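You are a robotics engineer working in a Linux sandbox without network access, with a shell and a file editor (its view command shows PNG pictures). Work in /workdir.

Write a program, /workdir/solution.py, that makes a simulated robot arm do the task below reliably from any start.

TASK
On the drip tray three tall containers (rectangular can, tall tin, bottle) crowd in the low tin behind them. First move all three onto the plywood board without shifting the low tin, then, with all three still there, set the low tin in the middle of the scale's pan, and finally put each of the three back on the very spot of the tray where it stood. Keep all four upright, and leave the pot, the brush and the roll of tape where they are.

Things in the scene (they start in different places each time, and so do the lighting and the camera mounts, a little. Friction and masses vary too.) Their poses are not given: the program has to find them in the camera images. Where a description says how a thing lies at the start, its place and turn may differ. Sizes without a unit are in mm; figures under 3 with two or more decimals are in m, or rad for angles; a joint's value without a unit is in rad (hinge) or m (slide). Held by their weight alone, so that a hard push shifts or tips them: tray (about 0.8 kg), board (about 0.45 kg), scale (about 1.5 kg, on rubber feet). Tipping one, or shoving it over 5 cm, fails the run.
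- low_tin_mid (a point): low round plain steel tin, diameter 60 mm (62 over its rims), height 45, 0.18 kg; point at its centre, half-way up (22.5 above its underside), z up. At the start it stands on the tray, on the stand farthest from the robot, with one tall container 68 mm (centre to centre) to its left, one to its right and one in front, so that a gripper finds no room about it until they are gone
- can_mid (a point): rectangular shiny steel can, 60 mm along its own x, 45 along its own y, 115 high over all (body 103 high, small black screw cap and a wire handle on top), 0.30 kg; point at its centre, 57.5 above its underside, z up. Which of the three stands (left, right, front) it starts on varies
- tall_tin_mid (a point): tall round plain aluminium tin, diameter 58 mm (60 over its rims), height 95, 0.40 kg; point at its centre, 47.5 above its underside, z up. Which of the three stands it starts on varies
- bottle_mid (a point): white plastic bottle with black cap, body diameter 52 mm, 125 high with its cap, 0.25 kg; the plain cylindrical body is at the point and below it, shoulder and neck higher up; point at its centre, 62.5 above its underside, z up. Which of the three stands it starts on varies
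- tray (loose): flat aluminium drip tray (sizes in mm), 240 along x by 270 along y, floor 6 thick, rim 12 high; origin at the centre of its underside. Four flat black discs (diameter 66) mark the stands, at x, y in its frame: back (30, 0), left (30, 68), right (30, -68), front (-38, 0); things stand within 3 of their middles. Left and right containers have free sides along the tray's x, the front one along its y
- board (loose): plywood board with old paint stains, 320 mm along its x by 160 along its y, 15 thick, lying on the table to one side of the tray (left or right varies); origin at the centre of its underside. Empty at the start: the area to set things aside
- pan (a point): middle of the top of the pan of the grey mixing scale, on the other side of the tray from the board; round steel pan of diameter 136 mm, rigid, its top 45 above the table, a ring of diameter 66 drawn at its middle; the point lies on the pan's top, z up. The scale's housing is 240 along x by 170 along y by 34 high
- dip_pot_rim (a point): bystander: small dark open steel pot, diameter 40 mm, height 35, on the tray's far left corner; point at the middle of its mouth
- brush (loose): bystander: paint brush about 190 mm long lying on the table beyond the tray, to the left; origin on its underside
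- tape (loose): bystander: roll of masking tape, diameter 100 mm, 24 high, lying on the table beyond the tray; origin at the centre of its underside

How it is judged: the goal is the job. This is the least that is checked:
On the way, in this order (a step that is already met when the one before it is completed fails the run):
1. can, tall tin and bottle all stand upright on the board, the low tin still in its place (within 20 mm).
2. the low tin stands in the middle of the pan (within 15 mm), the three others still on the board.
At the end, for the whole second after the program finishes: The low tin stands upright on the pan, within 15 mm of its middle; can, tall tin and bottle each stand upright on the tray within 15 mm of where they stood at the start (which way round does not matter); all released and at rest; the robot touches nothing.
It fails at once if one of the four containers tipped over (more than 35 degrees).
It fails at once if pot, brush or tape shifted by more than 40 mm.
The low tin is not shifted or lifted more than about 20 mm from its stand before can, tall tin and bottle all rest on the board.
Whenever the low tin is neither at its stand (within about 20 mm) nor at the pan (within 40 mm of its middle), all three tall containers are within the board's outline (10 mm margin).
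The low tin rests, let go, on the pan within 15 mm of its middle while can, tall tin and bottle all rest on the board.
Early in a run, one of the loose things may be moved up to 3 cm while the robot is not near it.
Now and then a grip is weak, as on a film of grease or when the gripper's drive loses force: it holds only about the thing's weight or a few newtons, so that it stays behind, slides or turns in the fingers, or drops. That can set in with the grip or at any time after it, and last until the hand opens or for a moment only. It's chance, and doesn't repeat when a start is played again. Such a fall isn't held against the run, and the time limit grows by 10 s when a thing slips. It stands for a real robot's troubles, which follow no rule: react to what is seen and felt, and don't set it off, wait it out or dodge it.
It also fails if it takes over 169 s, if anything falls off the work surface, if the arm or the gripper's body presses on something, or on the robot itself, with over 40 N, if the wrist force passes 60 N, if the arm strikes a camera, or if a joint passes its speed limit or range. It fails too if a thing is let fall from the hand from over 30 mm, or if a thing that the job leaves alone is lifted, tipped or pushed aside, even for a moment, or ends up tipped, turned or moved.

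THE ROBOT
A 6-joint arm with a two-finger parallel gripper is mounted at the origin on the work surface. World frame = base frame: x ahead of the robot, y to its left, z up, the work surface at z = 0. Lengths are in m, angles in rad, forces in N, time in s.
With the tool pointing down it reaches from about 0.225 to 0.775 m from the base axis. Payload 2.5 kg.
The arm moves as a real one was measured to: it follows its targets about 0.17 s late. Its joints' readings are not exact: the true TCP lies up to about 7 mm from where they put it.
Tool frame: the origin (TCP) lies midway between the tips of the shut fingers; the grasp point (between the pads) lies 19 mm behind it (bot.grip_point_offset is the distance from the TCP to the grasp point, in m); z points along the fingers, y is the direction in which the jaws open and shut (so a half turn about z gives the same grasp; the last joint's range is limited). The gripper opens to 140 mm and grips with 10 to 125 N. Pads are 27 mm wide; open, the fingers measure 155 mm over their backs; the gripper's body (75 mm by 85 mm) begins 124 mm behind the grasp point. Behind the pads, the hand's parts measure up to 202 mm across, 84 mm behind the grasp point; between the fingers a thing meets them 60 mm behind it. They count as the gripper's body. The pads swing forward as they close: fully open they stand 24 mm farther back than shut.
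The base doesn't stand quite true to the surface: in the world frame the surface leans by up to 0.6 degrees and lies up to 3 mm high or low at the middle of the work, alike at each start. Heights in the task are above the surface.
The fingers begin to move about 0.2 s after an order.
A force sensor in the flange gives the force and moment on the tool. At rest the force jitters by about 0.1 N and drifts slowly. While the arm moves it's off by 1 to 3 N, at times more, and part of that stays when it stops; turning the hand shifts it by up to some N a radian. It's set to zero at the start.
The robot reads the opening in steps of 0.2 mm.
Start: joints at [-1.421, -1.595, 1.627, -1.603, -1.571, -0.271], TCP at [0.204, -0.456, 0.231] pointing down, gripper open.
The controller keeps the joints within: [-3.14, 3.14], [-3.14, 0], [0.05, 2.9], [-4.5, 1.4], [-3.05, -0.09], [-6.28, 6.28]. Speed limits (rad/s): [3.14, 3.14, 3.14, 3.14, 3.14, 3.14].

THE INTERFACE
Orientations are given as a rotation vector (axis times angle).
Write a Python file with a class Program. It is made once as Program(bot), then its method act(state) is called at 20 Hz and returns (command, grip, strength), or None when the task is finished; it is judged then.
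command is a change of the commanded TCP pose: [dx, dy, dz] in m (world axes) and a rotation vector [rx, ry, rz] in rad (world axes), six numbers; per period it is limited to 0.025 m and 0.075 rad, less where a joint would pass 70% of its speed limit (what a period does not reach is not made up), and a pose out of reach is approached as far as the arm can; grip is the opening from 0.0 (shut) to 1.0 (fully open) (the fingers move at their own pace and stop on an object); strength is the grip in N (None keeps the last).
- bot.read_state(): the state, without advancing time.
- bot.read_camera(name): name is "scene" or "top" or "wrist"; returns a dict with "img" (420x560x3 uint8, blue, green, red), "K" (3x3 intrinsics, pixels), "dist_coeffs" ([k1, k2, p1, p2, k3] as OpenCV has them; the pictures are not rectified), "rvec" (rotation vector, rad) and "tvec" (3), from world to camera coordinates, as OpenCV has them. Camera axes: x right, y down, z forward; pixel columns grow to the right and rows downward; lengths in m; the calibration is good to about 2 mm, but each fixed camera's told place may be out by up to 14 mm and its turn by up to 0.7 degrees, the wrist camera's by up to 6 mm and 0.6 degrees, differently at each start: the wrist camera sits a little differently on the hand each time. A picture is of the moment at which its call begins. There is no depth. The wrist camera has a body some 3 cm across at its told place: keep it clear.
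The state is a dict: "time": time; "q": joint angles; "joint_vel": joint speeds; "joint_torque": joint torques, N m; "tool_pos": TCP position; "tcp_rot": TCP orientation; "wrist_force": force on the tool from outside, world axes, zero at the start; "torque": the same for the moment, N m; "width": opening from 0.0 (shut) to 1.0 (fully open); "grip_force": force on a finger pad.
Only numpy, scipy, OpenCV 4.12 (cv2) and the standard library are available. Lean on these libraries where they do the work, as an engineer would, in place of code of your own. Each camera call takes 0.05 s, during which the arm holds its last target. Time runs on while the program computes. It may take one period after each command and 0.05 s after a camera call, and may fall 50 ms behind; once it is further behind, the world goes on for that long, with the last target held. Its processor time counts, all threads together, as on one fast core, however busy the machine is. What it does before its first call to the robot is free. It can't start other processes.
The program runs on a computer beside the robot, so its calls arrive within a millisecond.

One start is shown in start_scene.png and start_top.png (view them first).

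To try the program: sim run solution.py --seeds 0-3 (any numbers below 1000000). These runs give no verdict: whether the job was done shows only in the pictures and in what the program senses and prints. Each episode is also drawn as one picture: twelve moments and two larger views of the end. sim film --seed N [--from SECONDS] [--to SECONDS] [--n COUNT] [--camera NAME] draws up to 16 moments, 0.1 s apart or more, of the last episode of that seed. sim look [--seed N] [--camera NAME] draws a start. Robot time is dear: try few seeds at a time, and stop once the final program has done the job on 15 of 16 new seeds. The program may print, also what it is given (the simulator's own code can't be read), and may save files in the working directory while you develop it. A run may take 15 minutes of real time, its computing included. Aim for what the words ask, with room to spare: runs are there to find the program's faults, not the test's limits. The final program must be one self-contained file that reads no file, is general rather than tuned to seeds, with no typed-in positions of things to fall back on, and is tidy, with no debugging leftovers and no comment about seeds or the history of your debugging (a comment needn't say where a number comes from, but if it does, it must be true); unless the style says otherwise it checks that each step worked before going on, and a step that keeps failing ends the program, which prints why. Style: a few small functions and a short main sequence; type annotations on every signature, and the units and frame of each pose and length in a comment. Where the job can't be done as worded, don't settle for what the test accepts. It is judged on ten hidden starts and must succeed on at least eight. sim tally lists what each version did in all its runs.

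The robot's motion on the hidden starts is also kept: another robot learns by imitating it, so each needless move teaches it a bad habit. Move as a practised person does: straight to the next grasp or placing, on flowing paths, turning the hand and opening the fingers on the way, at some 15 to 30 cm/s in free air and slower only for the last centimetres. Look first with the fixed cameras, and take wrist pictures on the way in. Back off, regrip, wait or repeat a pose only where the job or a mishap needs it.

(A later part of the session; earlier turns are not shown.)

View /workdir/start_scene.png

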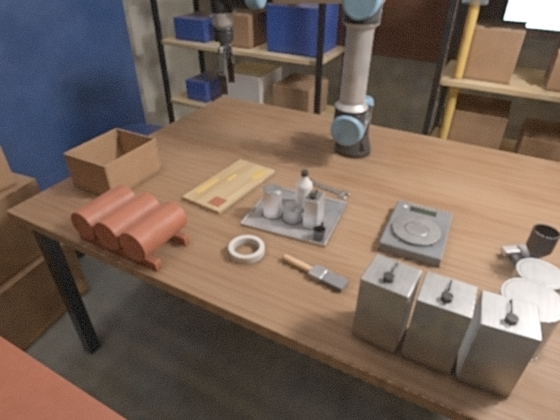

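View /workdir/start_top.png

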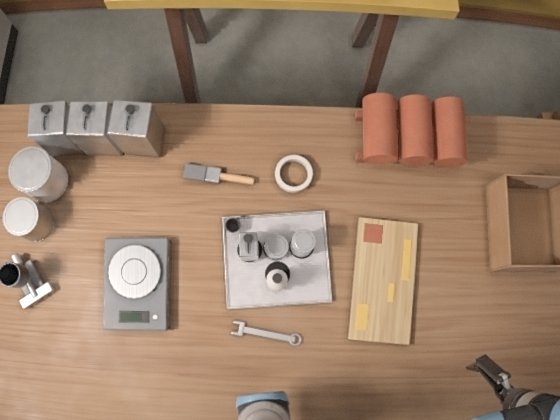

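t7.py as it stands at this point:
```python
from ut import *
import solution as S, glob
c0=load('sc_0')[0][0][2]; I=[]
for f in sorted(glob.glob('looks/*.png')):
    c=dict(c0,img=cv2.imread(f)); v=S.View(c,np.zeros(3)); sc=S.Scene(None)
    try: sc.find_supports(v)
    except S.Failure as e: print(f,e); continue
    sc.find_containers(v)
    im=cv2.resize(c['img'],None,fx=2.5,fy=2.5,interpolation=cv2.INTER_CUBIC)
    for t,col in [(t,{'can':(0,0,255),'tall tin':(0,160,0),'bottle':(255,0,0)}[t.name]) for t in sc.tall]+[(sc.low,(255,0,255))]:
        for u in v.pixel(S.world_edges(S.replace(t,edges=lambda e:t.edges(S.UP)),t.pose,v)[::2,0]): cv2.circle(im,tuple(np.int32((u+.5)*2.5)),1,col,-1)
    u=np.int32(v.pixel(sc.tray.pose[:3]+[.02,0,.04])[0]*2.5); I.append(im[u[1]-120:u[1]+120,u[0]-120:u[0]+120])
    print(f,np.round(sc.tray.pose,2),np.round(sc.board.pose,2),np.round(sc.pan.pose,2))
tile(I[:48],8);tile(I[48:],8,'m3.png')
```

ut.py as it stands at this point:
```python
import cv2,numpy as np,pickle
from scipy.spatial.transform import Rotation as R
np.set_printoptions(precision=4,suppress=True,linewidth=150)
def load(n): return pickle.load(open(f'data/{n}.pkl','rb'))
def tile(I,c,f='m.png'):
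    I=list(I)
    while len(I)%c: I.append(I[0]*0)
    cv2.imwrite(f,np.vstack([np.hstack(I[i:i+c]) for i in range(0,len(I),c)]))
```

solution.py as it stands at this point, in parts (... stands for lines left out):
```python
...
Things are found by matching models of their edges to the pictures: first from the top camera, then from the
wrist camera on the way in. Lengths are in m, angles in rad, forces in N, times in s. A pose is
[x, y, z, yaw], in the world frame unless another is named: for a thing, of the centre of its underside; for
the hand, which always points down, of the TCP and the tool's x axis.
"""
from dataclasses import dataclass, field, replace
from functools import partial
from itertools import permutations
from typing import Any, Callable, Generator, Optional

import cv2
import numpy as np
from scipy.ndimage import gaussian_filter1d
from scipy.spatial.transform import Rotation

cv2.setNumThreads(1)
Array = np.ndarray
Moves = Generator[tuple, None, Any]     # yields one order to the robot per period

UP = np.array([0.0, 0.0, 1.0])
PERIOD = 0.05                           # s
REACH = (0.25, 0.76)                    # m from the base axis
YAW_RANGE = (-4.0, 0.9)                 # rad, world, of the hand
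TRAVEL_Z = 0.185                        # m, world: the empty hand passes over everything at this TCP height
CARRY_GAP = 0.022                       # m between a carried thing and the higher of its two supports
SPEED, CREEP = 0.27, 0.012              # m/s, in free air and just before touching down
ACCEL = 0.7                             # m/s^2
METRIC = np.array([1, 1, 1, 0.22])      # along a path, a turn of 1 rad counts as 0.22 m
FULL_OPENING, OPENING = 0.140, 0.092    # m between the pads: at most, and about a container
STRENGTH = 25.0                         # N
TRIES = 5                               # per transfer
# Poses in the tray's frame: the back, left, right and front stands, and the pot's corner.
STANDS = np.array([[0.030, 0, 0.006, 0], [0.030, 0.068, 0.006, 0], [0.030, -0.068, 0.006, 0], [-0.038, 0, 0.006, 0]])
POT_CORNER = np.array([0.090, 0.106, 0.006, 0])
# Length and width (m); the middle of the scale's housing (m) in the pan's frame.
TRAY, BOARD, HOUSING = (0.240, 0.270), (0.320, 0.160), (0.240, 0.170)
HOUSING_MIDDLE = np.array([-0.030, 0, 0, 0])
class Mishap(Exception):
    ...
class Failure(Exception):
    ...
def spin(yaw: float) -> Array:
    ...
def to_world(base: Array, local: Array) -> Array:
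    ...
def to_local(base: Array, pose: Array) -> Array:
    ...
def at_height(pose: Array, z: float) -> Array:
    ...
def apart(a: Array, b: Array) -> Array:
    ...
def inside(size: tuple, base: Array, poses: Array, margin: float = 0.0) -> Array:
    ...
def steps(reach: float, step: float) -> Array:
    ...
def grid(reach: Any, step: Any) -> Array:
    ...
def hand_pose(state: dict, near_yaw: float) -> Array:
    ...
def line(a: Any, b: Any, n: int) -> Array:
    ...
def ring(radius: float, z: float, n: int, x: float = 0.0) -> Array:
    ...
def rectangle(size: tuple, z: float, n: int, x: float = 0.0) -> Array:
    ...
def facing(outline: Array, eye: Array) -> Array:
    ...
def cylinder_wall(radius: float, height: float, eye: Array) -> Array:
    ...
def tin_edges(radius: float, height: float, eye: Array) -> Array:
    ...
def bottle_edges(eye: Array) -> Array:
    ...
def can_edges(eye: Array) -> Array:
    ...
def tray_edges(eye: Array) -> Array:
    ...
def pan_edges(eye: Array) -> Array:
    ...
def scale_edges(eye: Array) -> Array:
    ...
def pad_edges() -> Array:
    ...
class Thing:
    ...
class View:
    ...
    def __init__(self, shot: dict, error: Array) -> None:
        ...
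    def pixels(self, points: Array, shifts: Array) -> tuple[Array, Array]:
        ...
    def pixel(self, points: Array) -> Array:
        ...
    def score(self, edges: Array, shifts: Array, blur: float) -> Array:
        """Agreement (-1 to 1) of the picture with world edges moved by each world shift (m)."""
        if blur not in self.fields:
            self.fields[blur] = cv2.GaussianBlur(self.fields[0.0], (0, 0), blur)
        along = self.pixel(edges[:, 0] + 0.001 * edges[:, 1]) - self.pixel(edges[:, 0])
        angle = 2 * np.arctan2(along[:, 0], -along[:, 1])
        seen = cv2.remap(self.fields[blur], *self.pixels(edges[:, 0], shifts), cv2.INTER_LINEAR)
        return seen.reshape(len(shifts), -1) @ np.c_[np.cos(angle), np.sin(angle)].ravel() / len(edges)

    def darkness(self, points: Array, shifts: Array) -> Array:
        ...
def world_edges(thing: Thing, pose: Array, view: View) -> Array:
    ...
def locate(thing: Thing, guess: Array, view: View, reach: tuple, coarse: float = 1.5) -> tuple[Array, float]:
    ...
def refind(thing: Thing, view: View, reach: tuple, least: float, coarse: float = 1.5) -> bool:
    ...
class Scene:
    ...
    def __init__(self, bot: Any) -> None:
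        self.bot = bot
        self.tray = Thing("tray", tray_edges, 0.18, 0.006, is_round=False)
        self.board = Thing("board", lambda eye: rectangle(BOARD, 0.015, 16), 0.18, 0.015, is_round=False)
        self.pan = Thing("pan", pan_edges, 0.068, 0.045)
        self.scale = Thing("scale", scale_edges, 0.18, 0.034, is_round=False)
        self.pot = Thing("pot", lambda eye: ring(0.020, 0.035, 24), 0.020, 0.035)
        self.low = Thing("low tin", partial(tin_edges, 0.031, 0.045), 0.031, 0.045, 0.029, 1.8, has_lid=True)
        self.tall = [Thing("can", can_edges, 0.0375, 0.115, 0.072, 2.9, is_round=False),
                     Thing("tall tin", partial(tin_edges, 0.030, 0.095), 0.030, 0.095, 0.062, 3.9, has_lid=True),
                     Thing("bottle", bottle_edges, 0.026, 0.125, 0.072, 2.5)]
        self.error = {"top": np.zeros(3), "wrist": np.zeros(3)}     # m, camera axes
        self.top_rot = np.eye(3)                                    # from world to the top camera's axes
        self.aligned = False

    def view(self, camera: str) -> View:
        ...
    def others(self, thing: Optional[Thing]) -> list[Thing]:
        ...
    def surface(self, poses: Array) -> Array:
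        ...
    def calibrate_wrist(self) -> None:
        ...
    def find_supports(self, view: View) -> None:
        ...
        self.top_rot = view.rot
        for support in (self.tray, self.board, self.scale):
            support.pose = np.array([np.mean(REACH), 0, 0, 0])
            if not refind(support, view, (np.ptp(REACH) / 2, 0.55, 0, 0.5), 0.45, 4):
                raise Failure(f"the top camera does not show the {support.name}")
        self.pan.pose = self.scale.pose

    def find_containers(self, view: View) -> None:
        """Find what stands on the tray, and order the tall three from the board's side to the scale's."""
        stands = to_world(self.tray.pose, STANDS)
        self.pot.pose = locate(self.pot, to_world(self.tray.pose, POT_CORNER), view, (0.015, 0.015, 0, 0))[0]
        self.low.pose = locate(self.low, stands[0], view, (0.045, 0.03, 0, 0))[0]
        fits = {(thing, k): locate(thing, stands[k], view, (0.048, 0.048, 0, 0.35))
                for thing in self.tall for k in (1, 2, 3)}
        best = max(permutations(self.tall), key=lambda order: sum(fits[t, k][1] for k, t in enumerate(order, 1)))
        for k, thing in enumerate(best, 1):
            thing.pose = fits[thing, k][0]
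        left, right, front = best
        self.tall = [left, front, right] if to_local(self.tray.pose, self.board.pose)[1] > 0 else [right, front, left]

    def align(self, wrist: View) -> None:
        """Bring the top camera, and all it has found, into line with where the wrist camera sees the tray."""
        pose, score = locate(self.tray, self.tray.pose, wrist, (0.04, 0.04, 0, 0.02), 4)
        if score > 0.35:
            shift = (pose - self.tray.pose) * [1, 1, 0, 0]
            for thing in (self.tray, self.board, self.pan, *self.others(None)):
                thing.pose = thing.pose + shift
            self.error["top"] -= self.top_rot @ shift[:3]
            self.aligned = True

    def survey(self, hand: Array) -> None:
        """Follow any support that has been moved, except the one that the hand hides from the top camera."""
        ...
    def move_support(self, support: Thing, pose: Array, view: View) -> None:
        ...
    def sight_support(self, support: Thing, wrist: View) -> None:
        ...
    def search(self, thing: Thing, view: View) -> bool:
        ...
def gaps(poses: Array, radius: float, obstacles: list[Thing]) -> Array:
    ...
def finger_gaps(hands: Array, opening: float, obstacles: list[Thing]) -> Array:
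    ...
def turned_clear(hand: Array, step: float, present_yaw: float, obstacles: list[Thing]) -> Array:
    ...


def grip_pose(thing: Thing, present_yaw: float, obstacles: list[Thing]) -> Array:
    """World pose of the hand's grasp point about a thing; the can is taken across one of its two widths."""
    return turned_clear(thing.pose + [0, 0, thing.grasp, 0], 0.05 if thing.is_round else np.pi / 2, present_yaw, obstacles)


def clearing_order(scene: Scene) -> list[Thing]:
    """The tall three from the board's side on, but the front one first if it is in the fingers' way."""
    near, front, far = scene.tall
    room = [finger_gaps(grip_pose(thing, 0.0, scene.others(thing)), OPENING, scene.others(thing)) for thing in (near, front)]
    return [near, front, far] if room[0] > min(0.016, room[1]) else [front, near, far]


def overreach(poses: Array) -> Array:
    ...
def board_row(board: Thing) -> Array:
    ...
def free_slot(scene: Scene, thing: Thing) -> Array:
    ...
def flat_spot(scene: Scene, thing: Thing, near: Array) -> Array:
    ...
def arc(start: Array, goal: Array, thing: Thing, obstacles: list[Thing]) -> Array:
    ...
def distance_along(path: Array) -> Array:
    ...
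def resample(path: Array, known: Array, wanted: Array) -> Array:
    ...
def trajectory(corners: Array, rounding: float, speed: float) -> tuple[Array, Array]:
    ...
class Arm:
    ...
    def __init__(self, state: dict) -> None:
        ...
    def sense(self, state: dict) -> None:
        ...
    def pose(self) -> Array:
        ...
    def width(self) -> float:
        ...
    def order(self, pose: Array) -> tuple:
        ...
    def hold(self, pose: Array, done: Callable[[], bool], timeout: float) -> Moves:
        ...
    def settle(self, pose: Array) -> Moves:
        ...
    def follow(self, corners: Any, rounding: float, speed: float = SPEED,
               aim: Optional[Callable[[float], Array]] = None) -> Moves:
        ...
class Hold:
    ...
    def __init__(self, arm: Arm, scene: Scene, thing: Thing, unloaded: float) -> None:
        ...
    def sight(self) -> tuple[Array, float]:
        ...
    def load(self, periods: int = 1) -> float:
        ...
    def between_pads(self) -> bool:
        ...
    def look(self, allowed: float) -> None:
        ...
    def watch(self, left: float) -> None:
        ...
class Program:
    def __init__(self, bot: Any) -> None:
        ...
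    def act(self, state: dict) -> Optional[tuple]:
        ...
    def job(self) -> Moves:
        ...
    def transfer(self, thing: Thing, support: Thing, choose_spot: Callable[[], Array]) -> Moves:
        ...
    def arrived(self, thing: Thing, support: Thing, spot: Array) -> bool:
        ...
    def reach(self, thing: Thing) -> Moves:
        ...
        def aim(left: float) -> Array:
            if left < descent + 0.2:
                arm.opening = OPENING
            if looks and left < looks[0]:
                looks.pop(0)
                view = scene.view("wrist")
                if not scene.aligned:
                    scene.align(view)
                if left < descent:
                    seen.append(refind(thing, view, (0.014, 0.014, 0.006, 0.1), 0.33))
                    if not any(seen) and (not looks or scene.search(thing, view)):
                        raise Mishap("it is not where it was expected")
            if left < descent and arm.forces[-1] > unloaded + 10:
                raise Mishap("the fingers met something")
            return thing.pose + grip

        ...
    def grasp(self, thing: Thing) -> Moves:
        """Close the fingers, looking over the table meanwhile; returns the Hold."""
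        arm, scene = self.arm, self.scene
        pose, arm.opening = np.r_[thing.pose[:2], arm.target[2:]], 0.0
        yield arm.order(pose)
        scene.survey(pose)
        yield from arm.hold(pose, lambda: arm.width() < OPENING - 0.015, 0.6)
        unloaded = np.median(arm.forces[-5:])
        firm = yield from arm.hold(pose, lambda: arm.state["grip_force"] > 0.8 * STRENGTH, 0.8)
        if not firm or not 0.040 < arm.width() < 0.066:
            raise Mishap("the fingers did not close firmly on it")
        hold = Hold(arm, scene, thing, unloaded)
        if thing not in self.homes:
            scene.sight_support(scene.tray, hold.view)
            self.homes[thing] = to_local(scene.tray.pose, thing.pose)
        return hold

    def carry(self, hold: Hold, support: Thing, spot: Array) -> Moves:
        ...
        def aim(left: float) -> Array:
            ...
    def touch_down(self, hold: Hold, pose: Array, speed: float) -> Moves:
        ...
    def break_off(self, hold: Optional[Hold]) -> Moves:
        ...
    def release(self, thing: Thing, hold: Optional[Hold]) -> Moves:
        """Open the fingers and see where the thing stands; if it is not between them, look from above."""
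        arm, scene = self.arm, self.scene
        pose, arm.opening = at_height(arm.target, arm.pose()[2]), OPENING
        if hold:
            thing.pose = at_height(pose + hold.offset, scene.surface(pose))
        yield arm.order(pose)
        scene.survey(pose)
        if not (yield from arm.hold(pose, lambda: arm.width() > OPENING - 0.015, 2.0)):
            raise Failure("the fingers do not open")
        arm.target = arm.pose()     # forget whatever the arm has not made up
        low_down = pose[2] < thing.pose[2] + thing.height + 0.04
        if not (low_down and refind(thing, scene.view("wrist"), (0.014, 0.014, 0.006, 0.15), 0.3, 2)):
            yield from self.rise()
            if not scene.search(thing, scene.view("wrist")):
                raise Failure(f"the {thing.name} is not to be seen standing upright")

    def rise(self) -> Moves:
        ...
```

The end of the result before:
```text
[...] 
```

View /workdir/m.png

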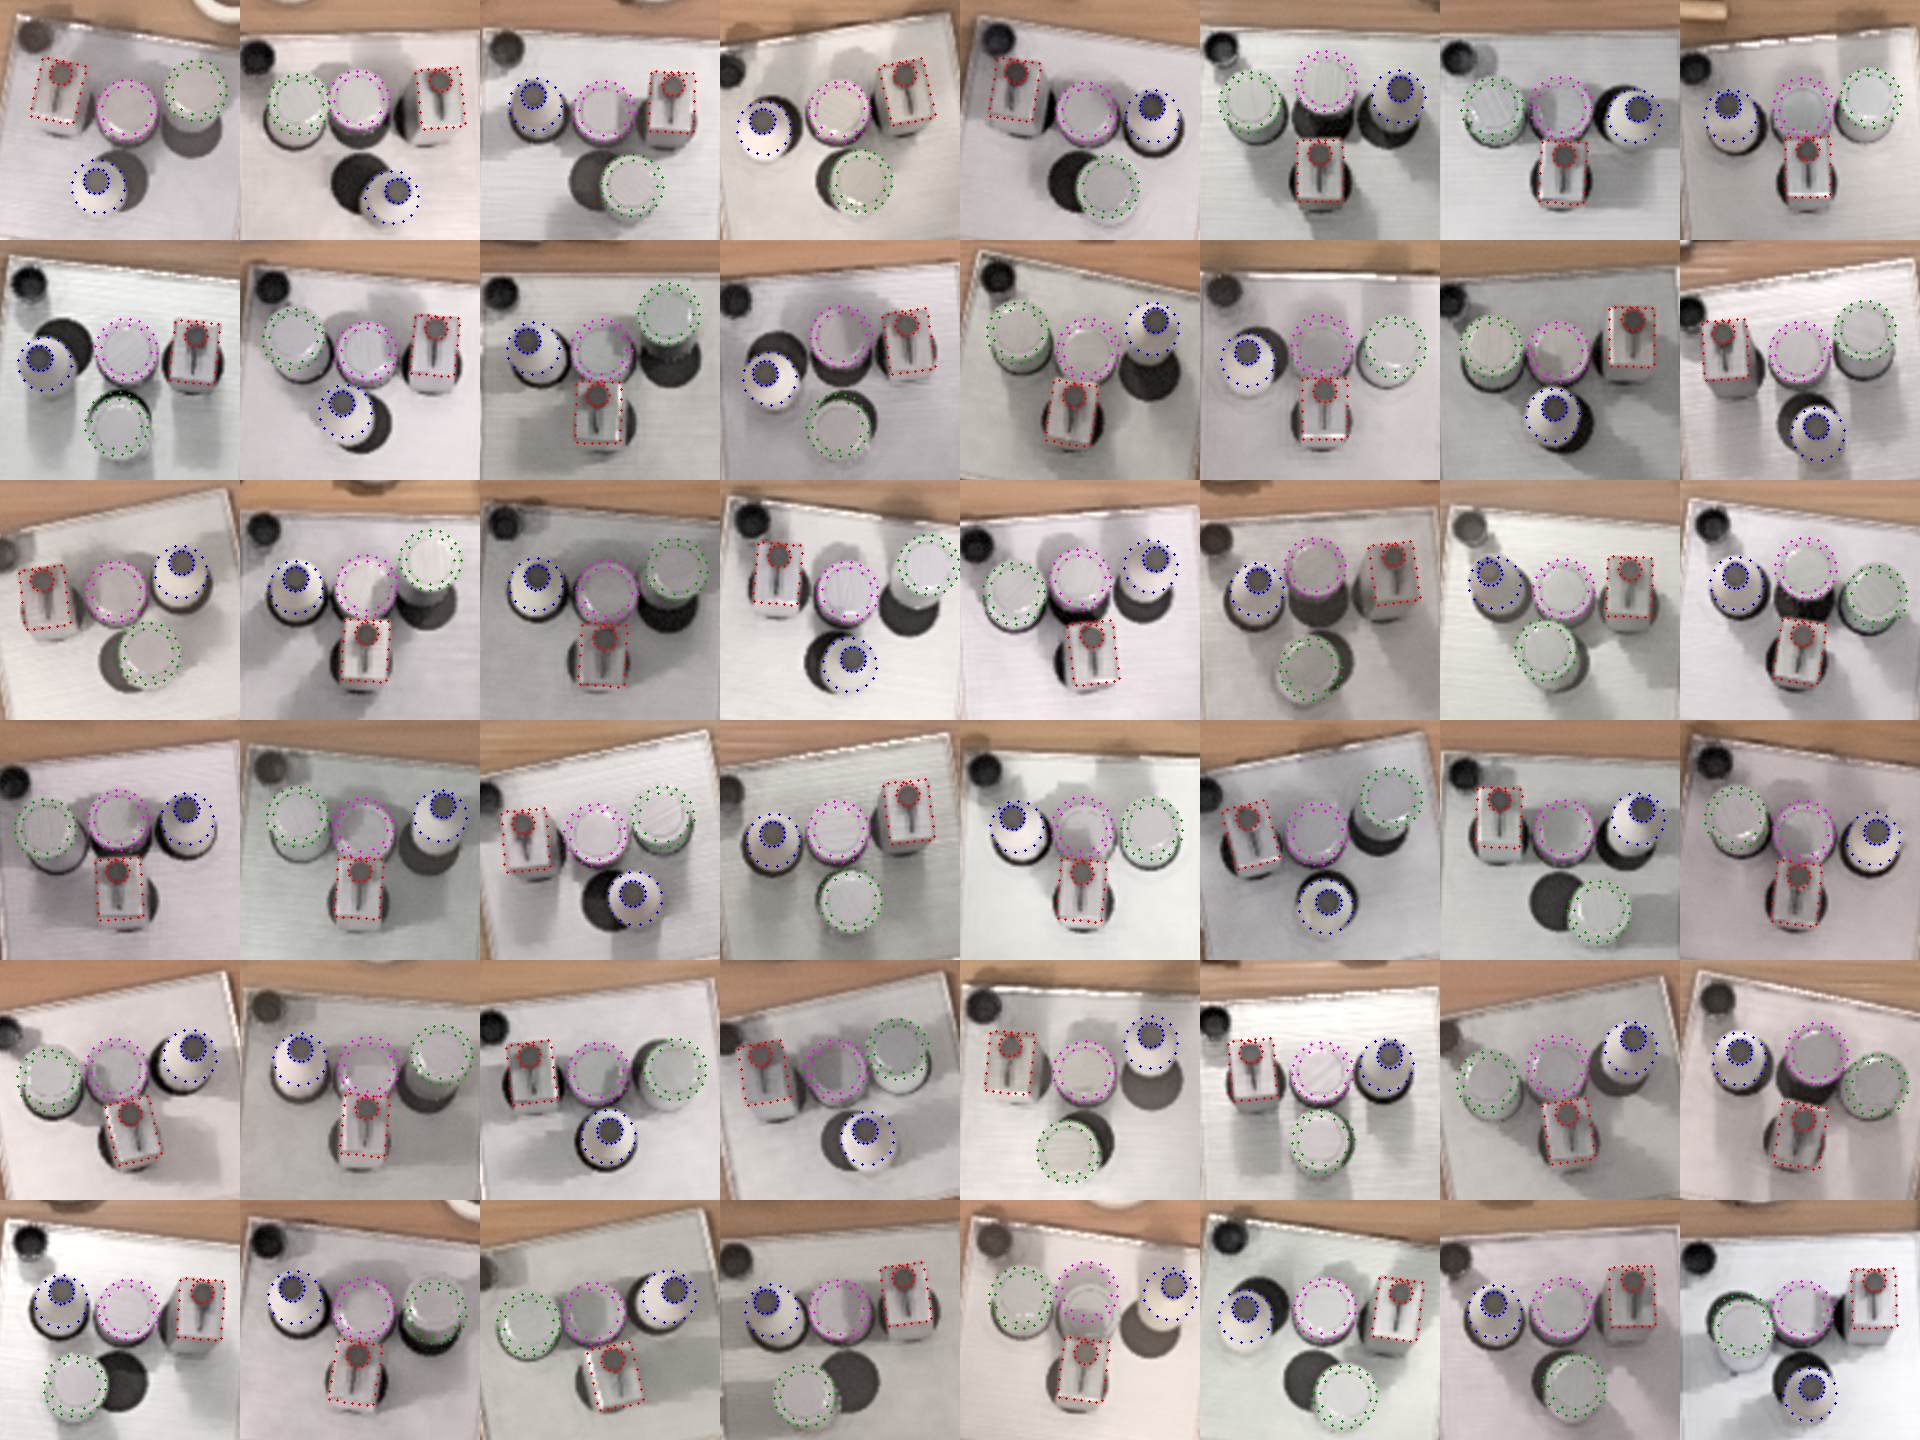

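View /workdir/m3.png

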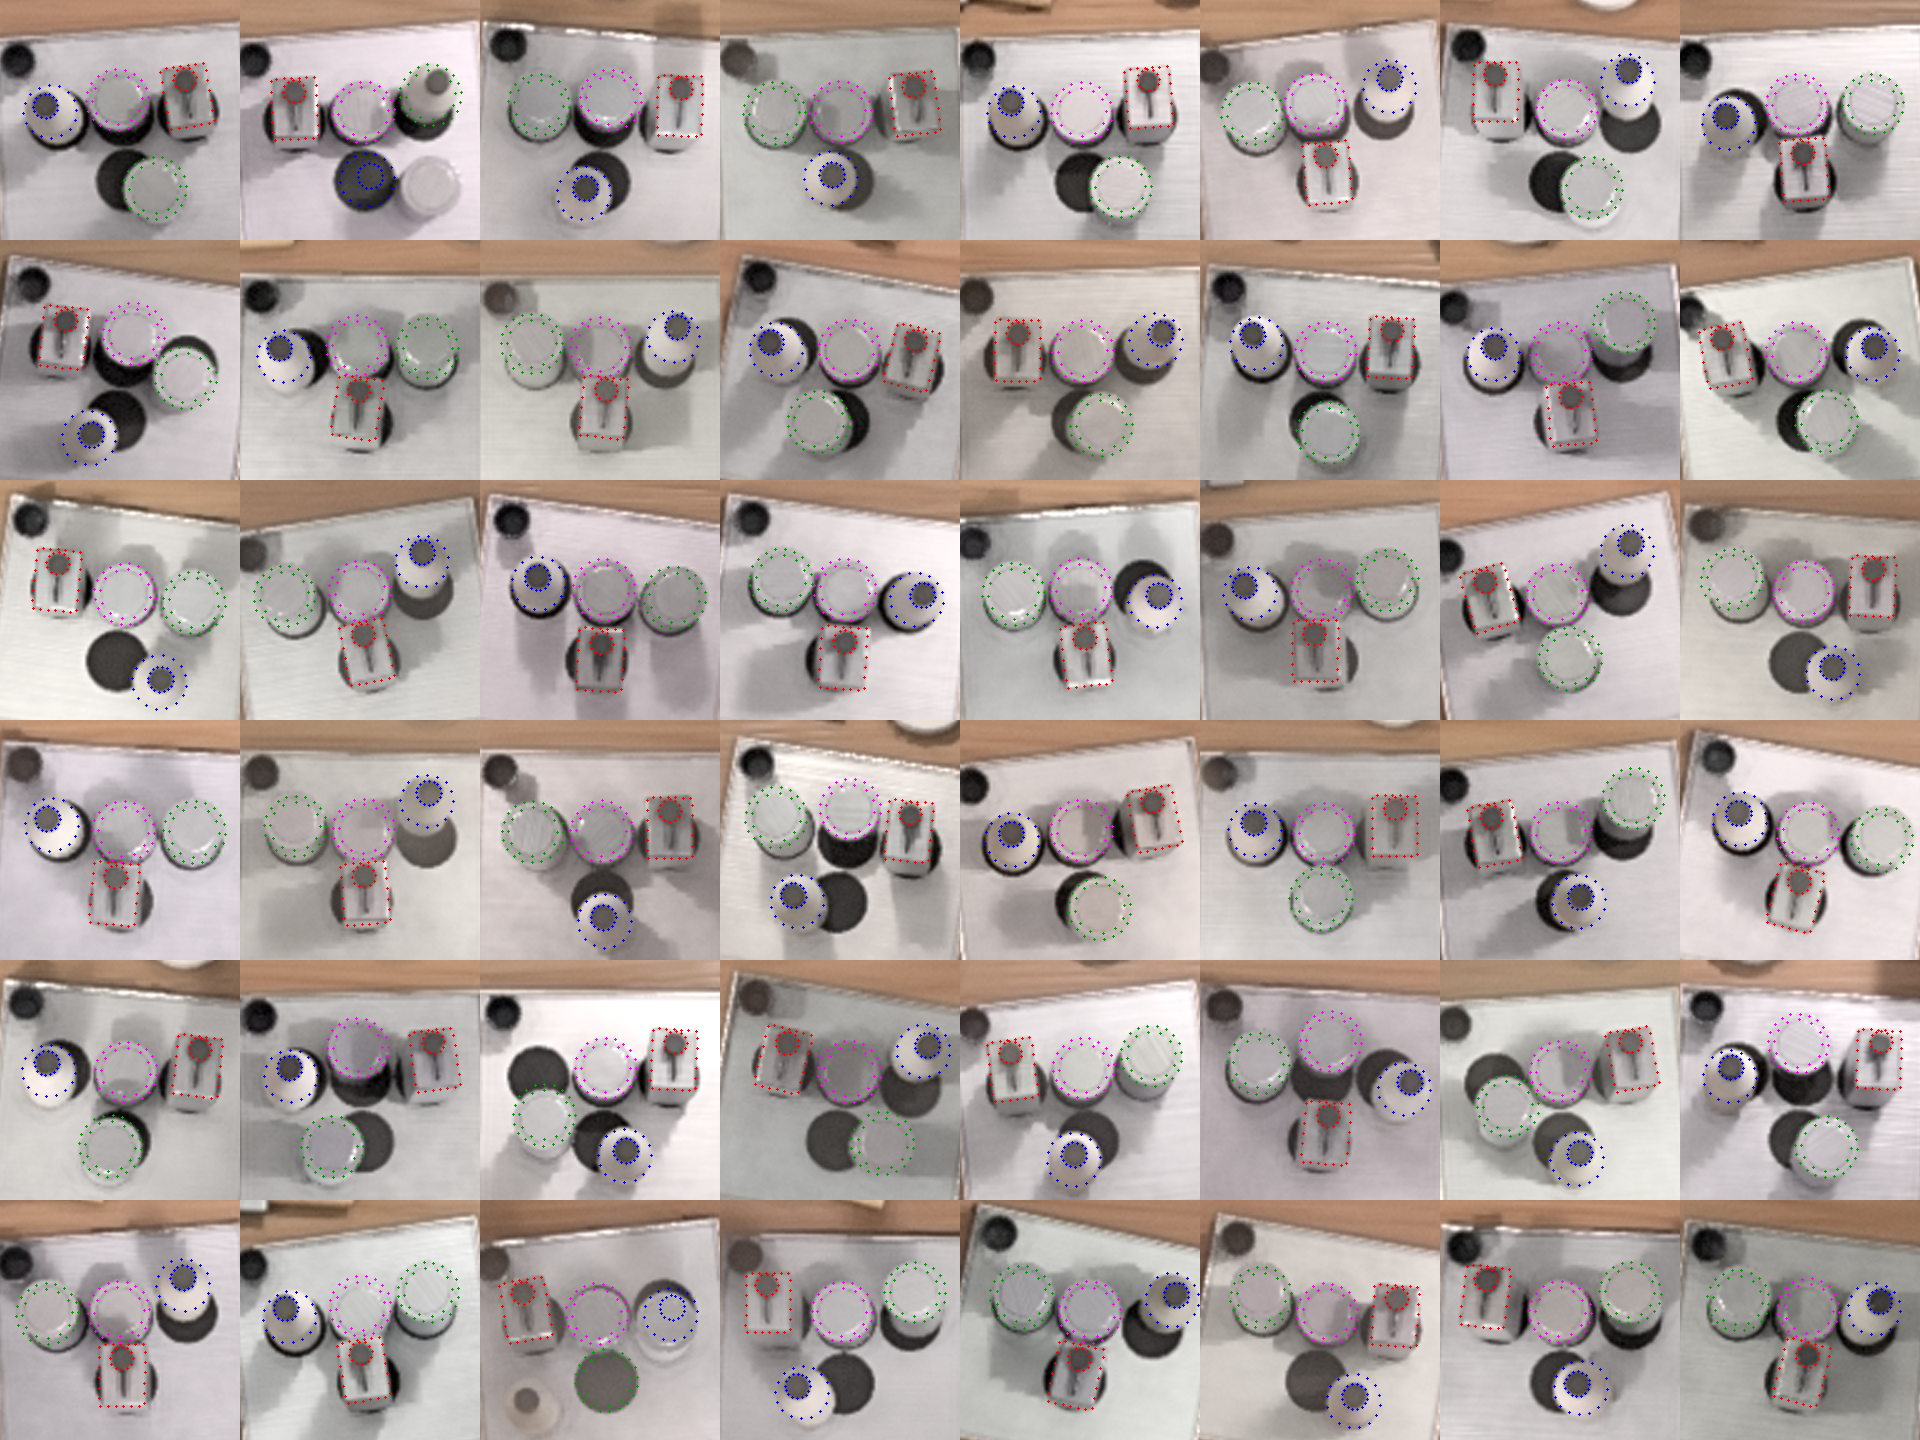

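```bash
cd /workdir; python3 - <<'E'
s=open('solution.py').read()
def rp(a,b):
    global s
    assert s.count(a)==1,(s.count(a),a); s=s.replace(a,b)
a=s.index("    def find_containers"); b=s.index("    def align")
s=s[:a]+'''    def find_containers(self, view: View) -> None:
        """Search the tray patch by patch, and take the best fits that do not overlap: things stray from their stands."""
        stands = to_world(self.tray.pose, STANDS)
        patches = to_world(self.tray.pose, grid((0.066, 0.08, 0, 0), (0.066, 0.04, 1, 1)) + [0, 0, self.tray.height, 0])
        self.pot.pose = locate(self.pot, to_world(self.tray.pose, POT_CORNER), view, (0.015, 0.015, 0, 0))[0]
        low_fits = [locate(self.low, stands[0], view, (reach, 0.6 * reach, 0, 0)) for reach in (0.008, 0.05)]
        self.low.pose = low_fits[int(low_fits[1][1] > low_fits[0][1] + 0.05)][0]
        fits = [[locate(thing, patch, view, (0.036, 0.024, 0, 0.3)) for patch in patches] for thing in self.tall]
        fits = [[fit for fit in row if apart(fit[0], self.low.pose) > 0.045] for row in fits]
        for trio in sorted(product(*fits), key=lambda trio: -sum(score for _, score in trio)):
            if all(apart(a[0], b[0]) > 0.045 for a, b in combinations(trio, 2)):
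                break
        for thing, (thing.pose, score) in zip(self.tall, trio):
            if score < 0.2:
                raise Failure(f"the top camera does not show the {thing.name}")
        left, right, front = min(permutations(self.tall),
                                 key=lambda order: apart(np.array([thing.pose for thing in order]), stands[1:]).sum())
        self.tall = [left, front, right] if to_local(self.tray.pose, self.board.pose)[1] > 0 else [right, front, left]

'''+s[b:]
rp("import permutations","import combinations, permutations, product")
rp("        self.tall = [Thing(","        # Once found, these are in order from the board's side, by the front, to the scale's side.\n        self.tall = [Thing(")
rp("FULL_OPENING, OPENING = 0.140, 0.092    # m between the pads: at most, and about a container","FULL_OPENING, OPENING = 0.140, 0.092    # m between the pads: at most, and about the widest container")
rp('''def clearing_order''','''def opening_for(thing: Thing, hand_yaw: float) -> float:
    """The gap between the pads (m) that leaves some 16 mm on each side of a thing."""
    return 0.032 + (2 * thing.radius if thing.is_round else 0.045 + 0.015 * abs(np.sin(hand_yaw - thing.pose[3])))


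def clearing_order''')
rp('''                arm.opening = OPENING
''','''                arm.opening = opening_for(thing, goal[3])
''')
rp('''        pose, arm.opening = np.r_[thing.pose[:2], arm.target[2:]], 0.0''','''        pose, wide, arm.opening = np.r_[thing.pose[:2], arm.target[2:]], arm.opening, 0.0''')
rp("arm.width() < OPENING - 0.015","arm.width() < wide - 0.005")
rp('''        pose, arm.opening = at_height(arm.target, arm.pose()[2]), OPENING
        if hold:
            thing.pose = at_height(pose + hold.offset, scene.surface(pose))
''','''        pose = at_height(arm.target, arm.pose()[2])
        if hold:
            thing.pose = at_height(pose + hold.offset, scene.surface(pose))
        arm.opening = opening_for(thing, pose[3])
''')
rp("arm.width() > OPENING - 0.015","arm.width() > arm.opening - 0.015")
rp('''                    seen.append(refind(thing, view, (0.014, 0.014, 0.006, 0.1), 0.33))
                    if not any(seen) and (not looks or scene.search(thing, view)):
''','''                    doubt = 0.01 if any(seen) else 0.024    # m
                    seen.append(refind(thing, view, (doubt, doubt, 0.006, 0.1), 0.3))
                    if not any(seen) and (not looks or scene.search(thing, view)):
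''')
open('solution.py','w').write(s)
E
time python3 t7.py | grep not; python3 - <<'E'
import cv2,numpy as np
a=cv2.imread('m.png');b=cv2.imread('m3.png'); cv2.imwrite('m.png',cv2.resize(np.vstack([a,b]),None,fx=.7,fy=.7,interpolation=cv2.INTER_AREA))
from ut import *
import solution as S,time
class B:
    def __init__(s,P): s.P=P
    def read_state(s): return s.P[0][1]
    def read_camera(s,n): return s.P[0][2]
for n in ['b_5','b_6','b_7','b_8','a_0','a_1','a_2','a_3','a_4']:
    P,L,EV=load(n); sc=S.Scene(B(P)); sc.calibrate_wrist(); T={t.name:t for t in sc.others(None)}; o=n; last=None
    for e in EV:
        if e[1] in('aim','update') and e[2] in T and P[e[3]][0]=='wrist' and P[e[3]][1]['tool_pos'][2]>.165:
            t0=time.process_time(); v=S.View(P[e[3]][2],sc.error['wrist']); g=e[5]-e[7]; p,s=S.locate(T[e[2]],g,v,(.024,.024,.006,.1)); o+=f' {e[2][:3]} {S.apart(p,e[5])*1000:.0f} {s:.2f} {(time.process_time()-t0)*1000:.0f}ms|'
    print(o)
E
```

View /workdir/m.png

```text
b_5 tal 0 0.57 66ms| can 0 0.56 430ms| bot 0 0.71 93ms| low 0 0.59 65ms| bot 0 0.70 82ms| can 0 0.72 384ms| tal 0 0.58 93ms|
b_6 can 0 0.61 395ms| tal 0 0.49 81ms| bot 0 0.69 79ms| low 0 0.50 64ms| bot 0 0.70 67ms| tal 0 0.60 79ms| can 0 0.75 462ms|
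b_7 tal 0 0.51 77ms| bot 0 0.75 80ms| can 0 0.68 398ms| low 0 0.56 64ms| can 0 0.75 447ms| bot 0 0.76 96ms| tal 0 0.62 97ms|
b_8 can 0 0.64 400ms| bot 0 0.58 97ms| tal 0 0.52 97ms| low 17 0.35 93ms| tal 0 0.60 99ms| bot 0 0.67 95ms| can 0 0.70 426ms|
a_0 tal 0 0.43 79ms| can 0 0.66 385ms| bot 2 0.65 81ms| low 0 0.56 63ms| bot 1 0.66 80ms| can 0 0.70 431ms| tal 0 0.55 91ms|
a_1 bot 2 0.58 110ms| tal 0 0.40 139ms| can 1 0.64 496ms| low 1 0.52 93ms| can 1 0.78 431ms| tal 0 0.62 80ms| bot 1 0.66 80ms|
a_2 bot 0 0.53 67ms| tal 0 0.45 93ms| can 0 0.68 419ms| low 0 0.52 76ms| can 2 0.78 384ms| tal 0 0.62 80ms| bot 1 0.67 79ms|
a_3 can 0 0.75 446ms| tal 0 0.52 97ms| bot 0 0.67 79ms| low 0 0.67 63ms| bot 0 0.67 79ms| tal 0 0.63 80ms| can 0 0.74 415ms|
a_4 bot 1 0.59 79ms| tal 0 0.57 80ms| can 0 0.67 385ms| low 0 0.55 62ms| can 0 0.67 414ms| tal 0 0.52 80ms| bot 2 0.68 80ms|

real	0m58.818s
user	3m1.726s
sys	0m0.284s
```

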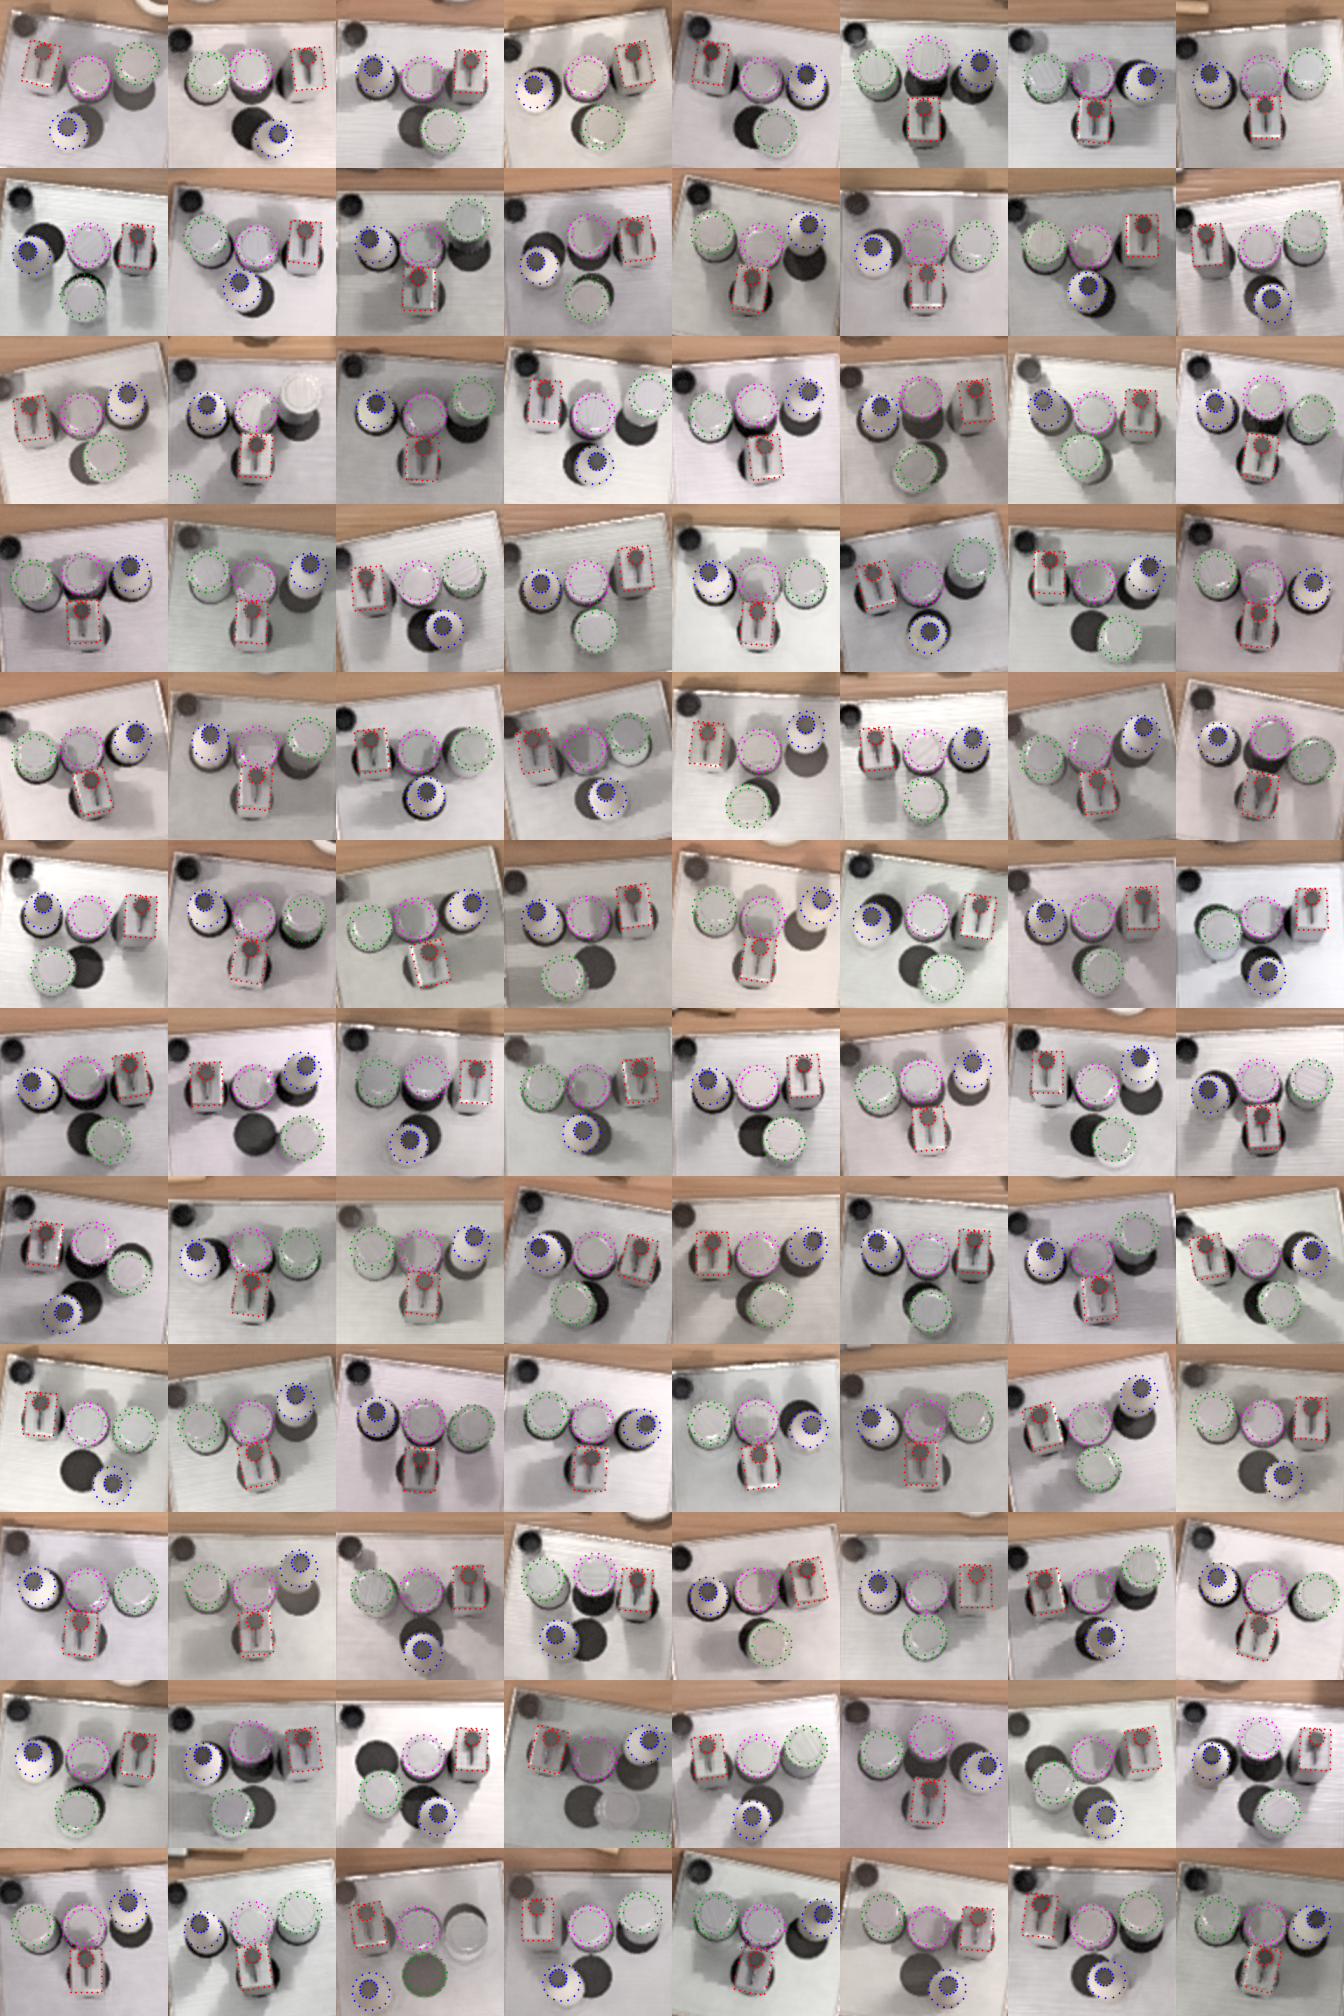

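```bash
cd /workdir; python3 - <<'E'
s=open('solution.py').read()
def rp(a,b):
    global s
    assert s.count(a)==1,(s.count(a),a); s=s.replace(a,b)
a=s.index("    def find_containers"); b=s.index("    def align")
s=s[:a]+'''    def find_containers(self, view: View) -> None:
        """Find what stands on the tray. Things stray from their stands, so all of its floor is searched."""
        stands = to_world(self.tray.pose, STANDS)
        self.pot.pose = locate(self.pot, to_world(self.tray.pose, POT_CORNER), view, (0.015, 0.015, 0, 0))[0]
        on_stand, astray = (locate(self.low, stands[0], view, (reach, 0.6 * reach, 0, 0)) for reach in (0.008, 0.05))
        self.low.pose = astray[0] if astray[1] > on_stand[1] + 0.05 else on_stand[0]
        fits, best = {thing: self.tray_fits(thing, view) for thing in self.tall}, (-np.inf, None, None)
        for order in permutations(self.tall):       # on the left, right and front stands
            for trio in product(*(fits[thing] for thing in order)):
                poses = np.array([pose for pose, _ in trio])
                merit = sum(score for _, score in trio) - 2 * apart(poses, stands[1:]).sum()
                if merit > best[0] and pdist(poses[:, :2]).min() > 0.045:
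                    best = (merit, order, poses)
        if best[0] < 0.6:
            raise Failure("the top camera does not show the three tall containers")
        left, right, front = best[1]
        left.pose, right.pose, front.pose = best[2]
        self.tall = [left, front, right] if to_local(self.tray.pose, self.board.pose)[1] > 0 else [right, front, left]

    def tray_fits(self, thing: Thing, view: View) -> list[tuple[Array, float]]:
        """A tall thing's likeliest world poses on the free floor of the tray, and their scores."""
        patches = to_world(self.tray.pose, grid((0.06, 0.075, 0, 0), (0.06, 0.05, 1, 1)) + [0, 0, self.tray.height, 0])
        fits = [locate(thing, patch, view, (0.035, 0.025, 0, 0.25)) for patch in patches]
        free = [fit for fit in fits if apart(fit[0], self.low.pose) > 0.045 and inside(TRAY, self.tray.pose, fit[0], 0.028)]
        return sorted(free, key=lambda fit: -fit[1])[:8]

'''+s[b:]
rp("import combinations, permutations","import permutations")
rp("from scipy.spatial.transform","from scipy.spatial.distance import pdist\nfrom scipy.spatial.transform")
rp("@ np.c_[np.cos(angle), np.sin(angle)].ravel() /","@ np.float32(np.c_[np.cos(angle), np.sin(angle)].ravel()) /")
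rp("doubt = 0.01 if any(seen) else 0.024    # m","doubt = 0.024 if thing.has_lid and not any(seen) else 0.012     # m; tins show least from the top")
rp("(doubt, doubt, 0.006, 0.1), 0.3))","(doubt, doubt, 0.006, 0.08), 0.3, 2))")
open('solution.py','w').write(s)
E
export OMP_NUM_THREADS=1 OPENBLAS_NUM_THREADS=1; time python3 t7.py | grep not; python3 t8.py; python3 - <<'E'
import cv2,numpy as np
a=cv2.imread('m.png');b=cv2.imread('m3.png'); cv2.imwrite('m.png',cv2.resize(np.vstack([a,b]),None,fx=.7,fy=.7,interpolation=cv2.INTER_AREA))
E
```

View /workdir/m.png

```text
106 finger 13 path 0.0 slotgap 27 turn 3.8 r 0.666
113 finger 12 path 0.0 slotgap 28 turn 4.2 r 0.759
117 finger 12 path 0.0 slotgap 28 turn 3.5 r 0.704
134 finger 13 path 0.0 slotgap 31 turn 4.9 r 0.681
155 finger 14 path 0.0 slotgap 27 turn 3.4 r 0.726
157 finger 8 path 0.0 slotgap 28 turn 3.0 r 0.755
168 finger 7 path 0.0 slotgap 28 turn 3.7 r 0.682
182 finger 16 path 0.0 slotgap 31 turn 6.5 r 0.750
185 finger 14 path 0.0 slotgap 28 turn 3.1 r 0.707
195 finger 11 path 0.0 slotgap 27 turn 3.2 r 0.736

real	0m57.034s
user	0m56.725s
sys	0m0.264s
```

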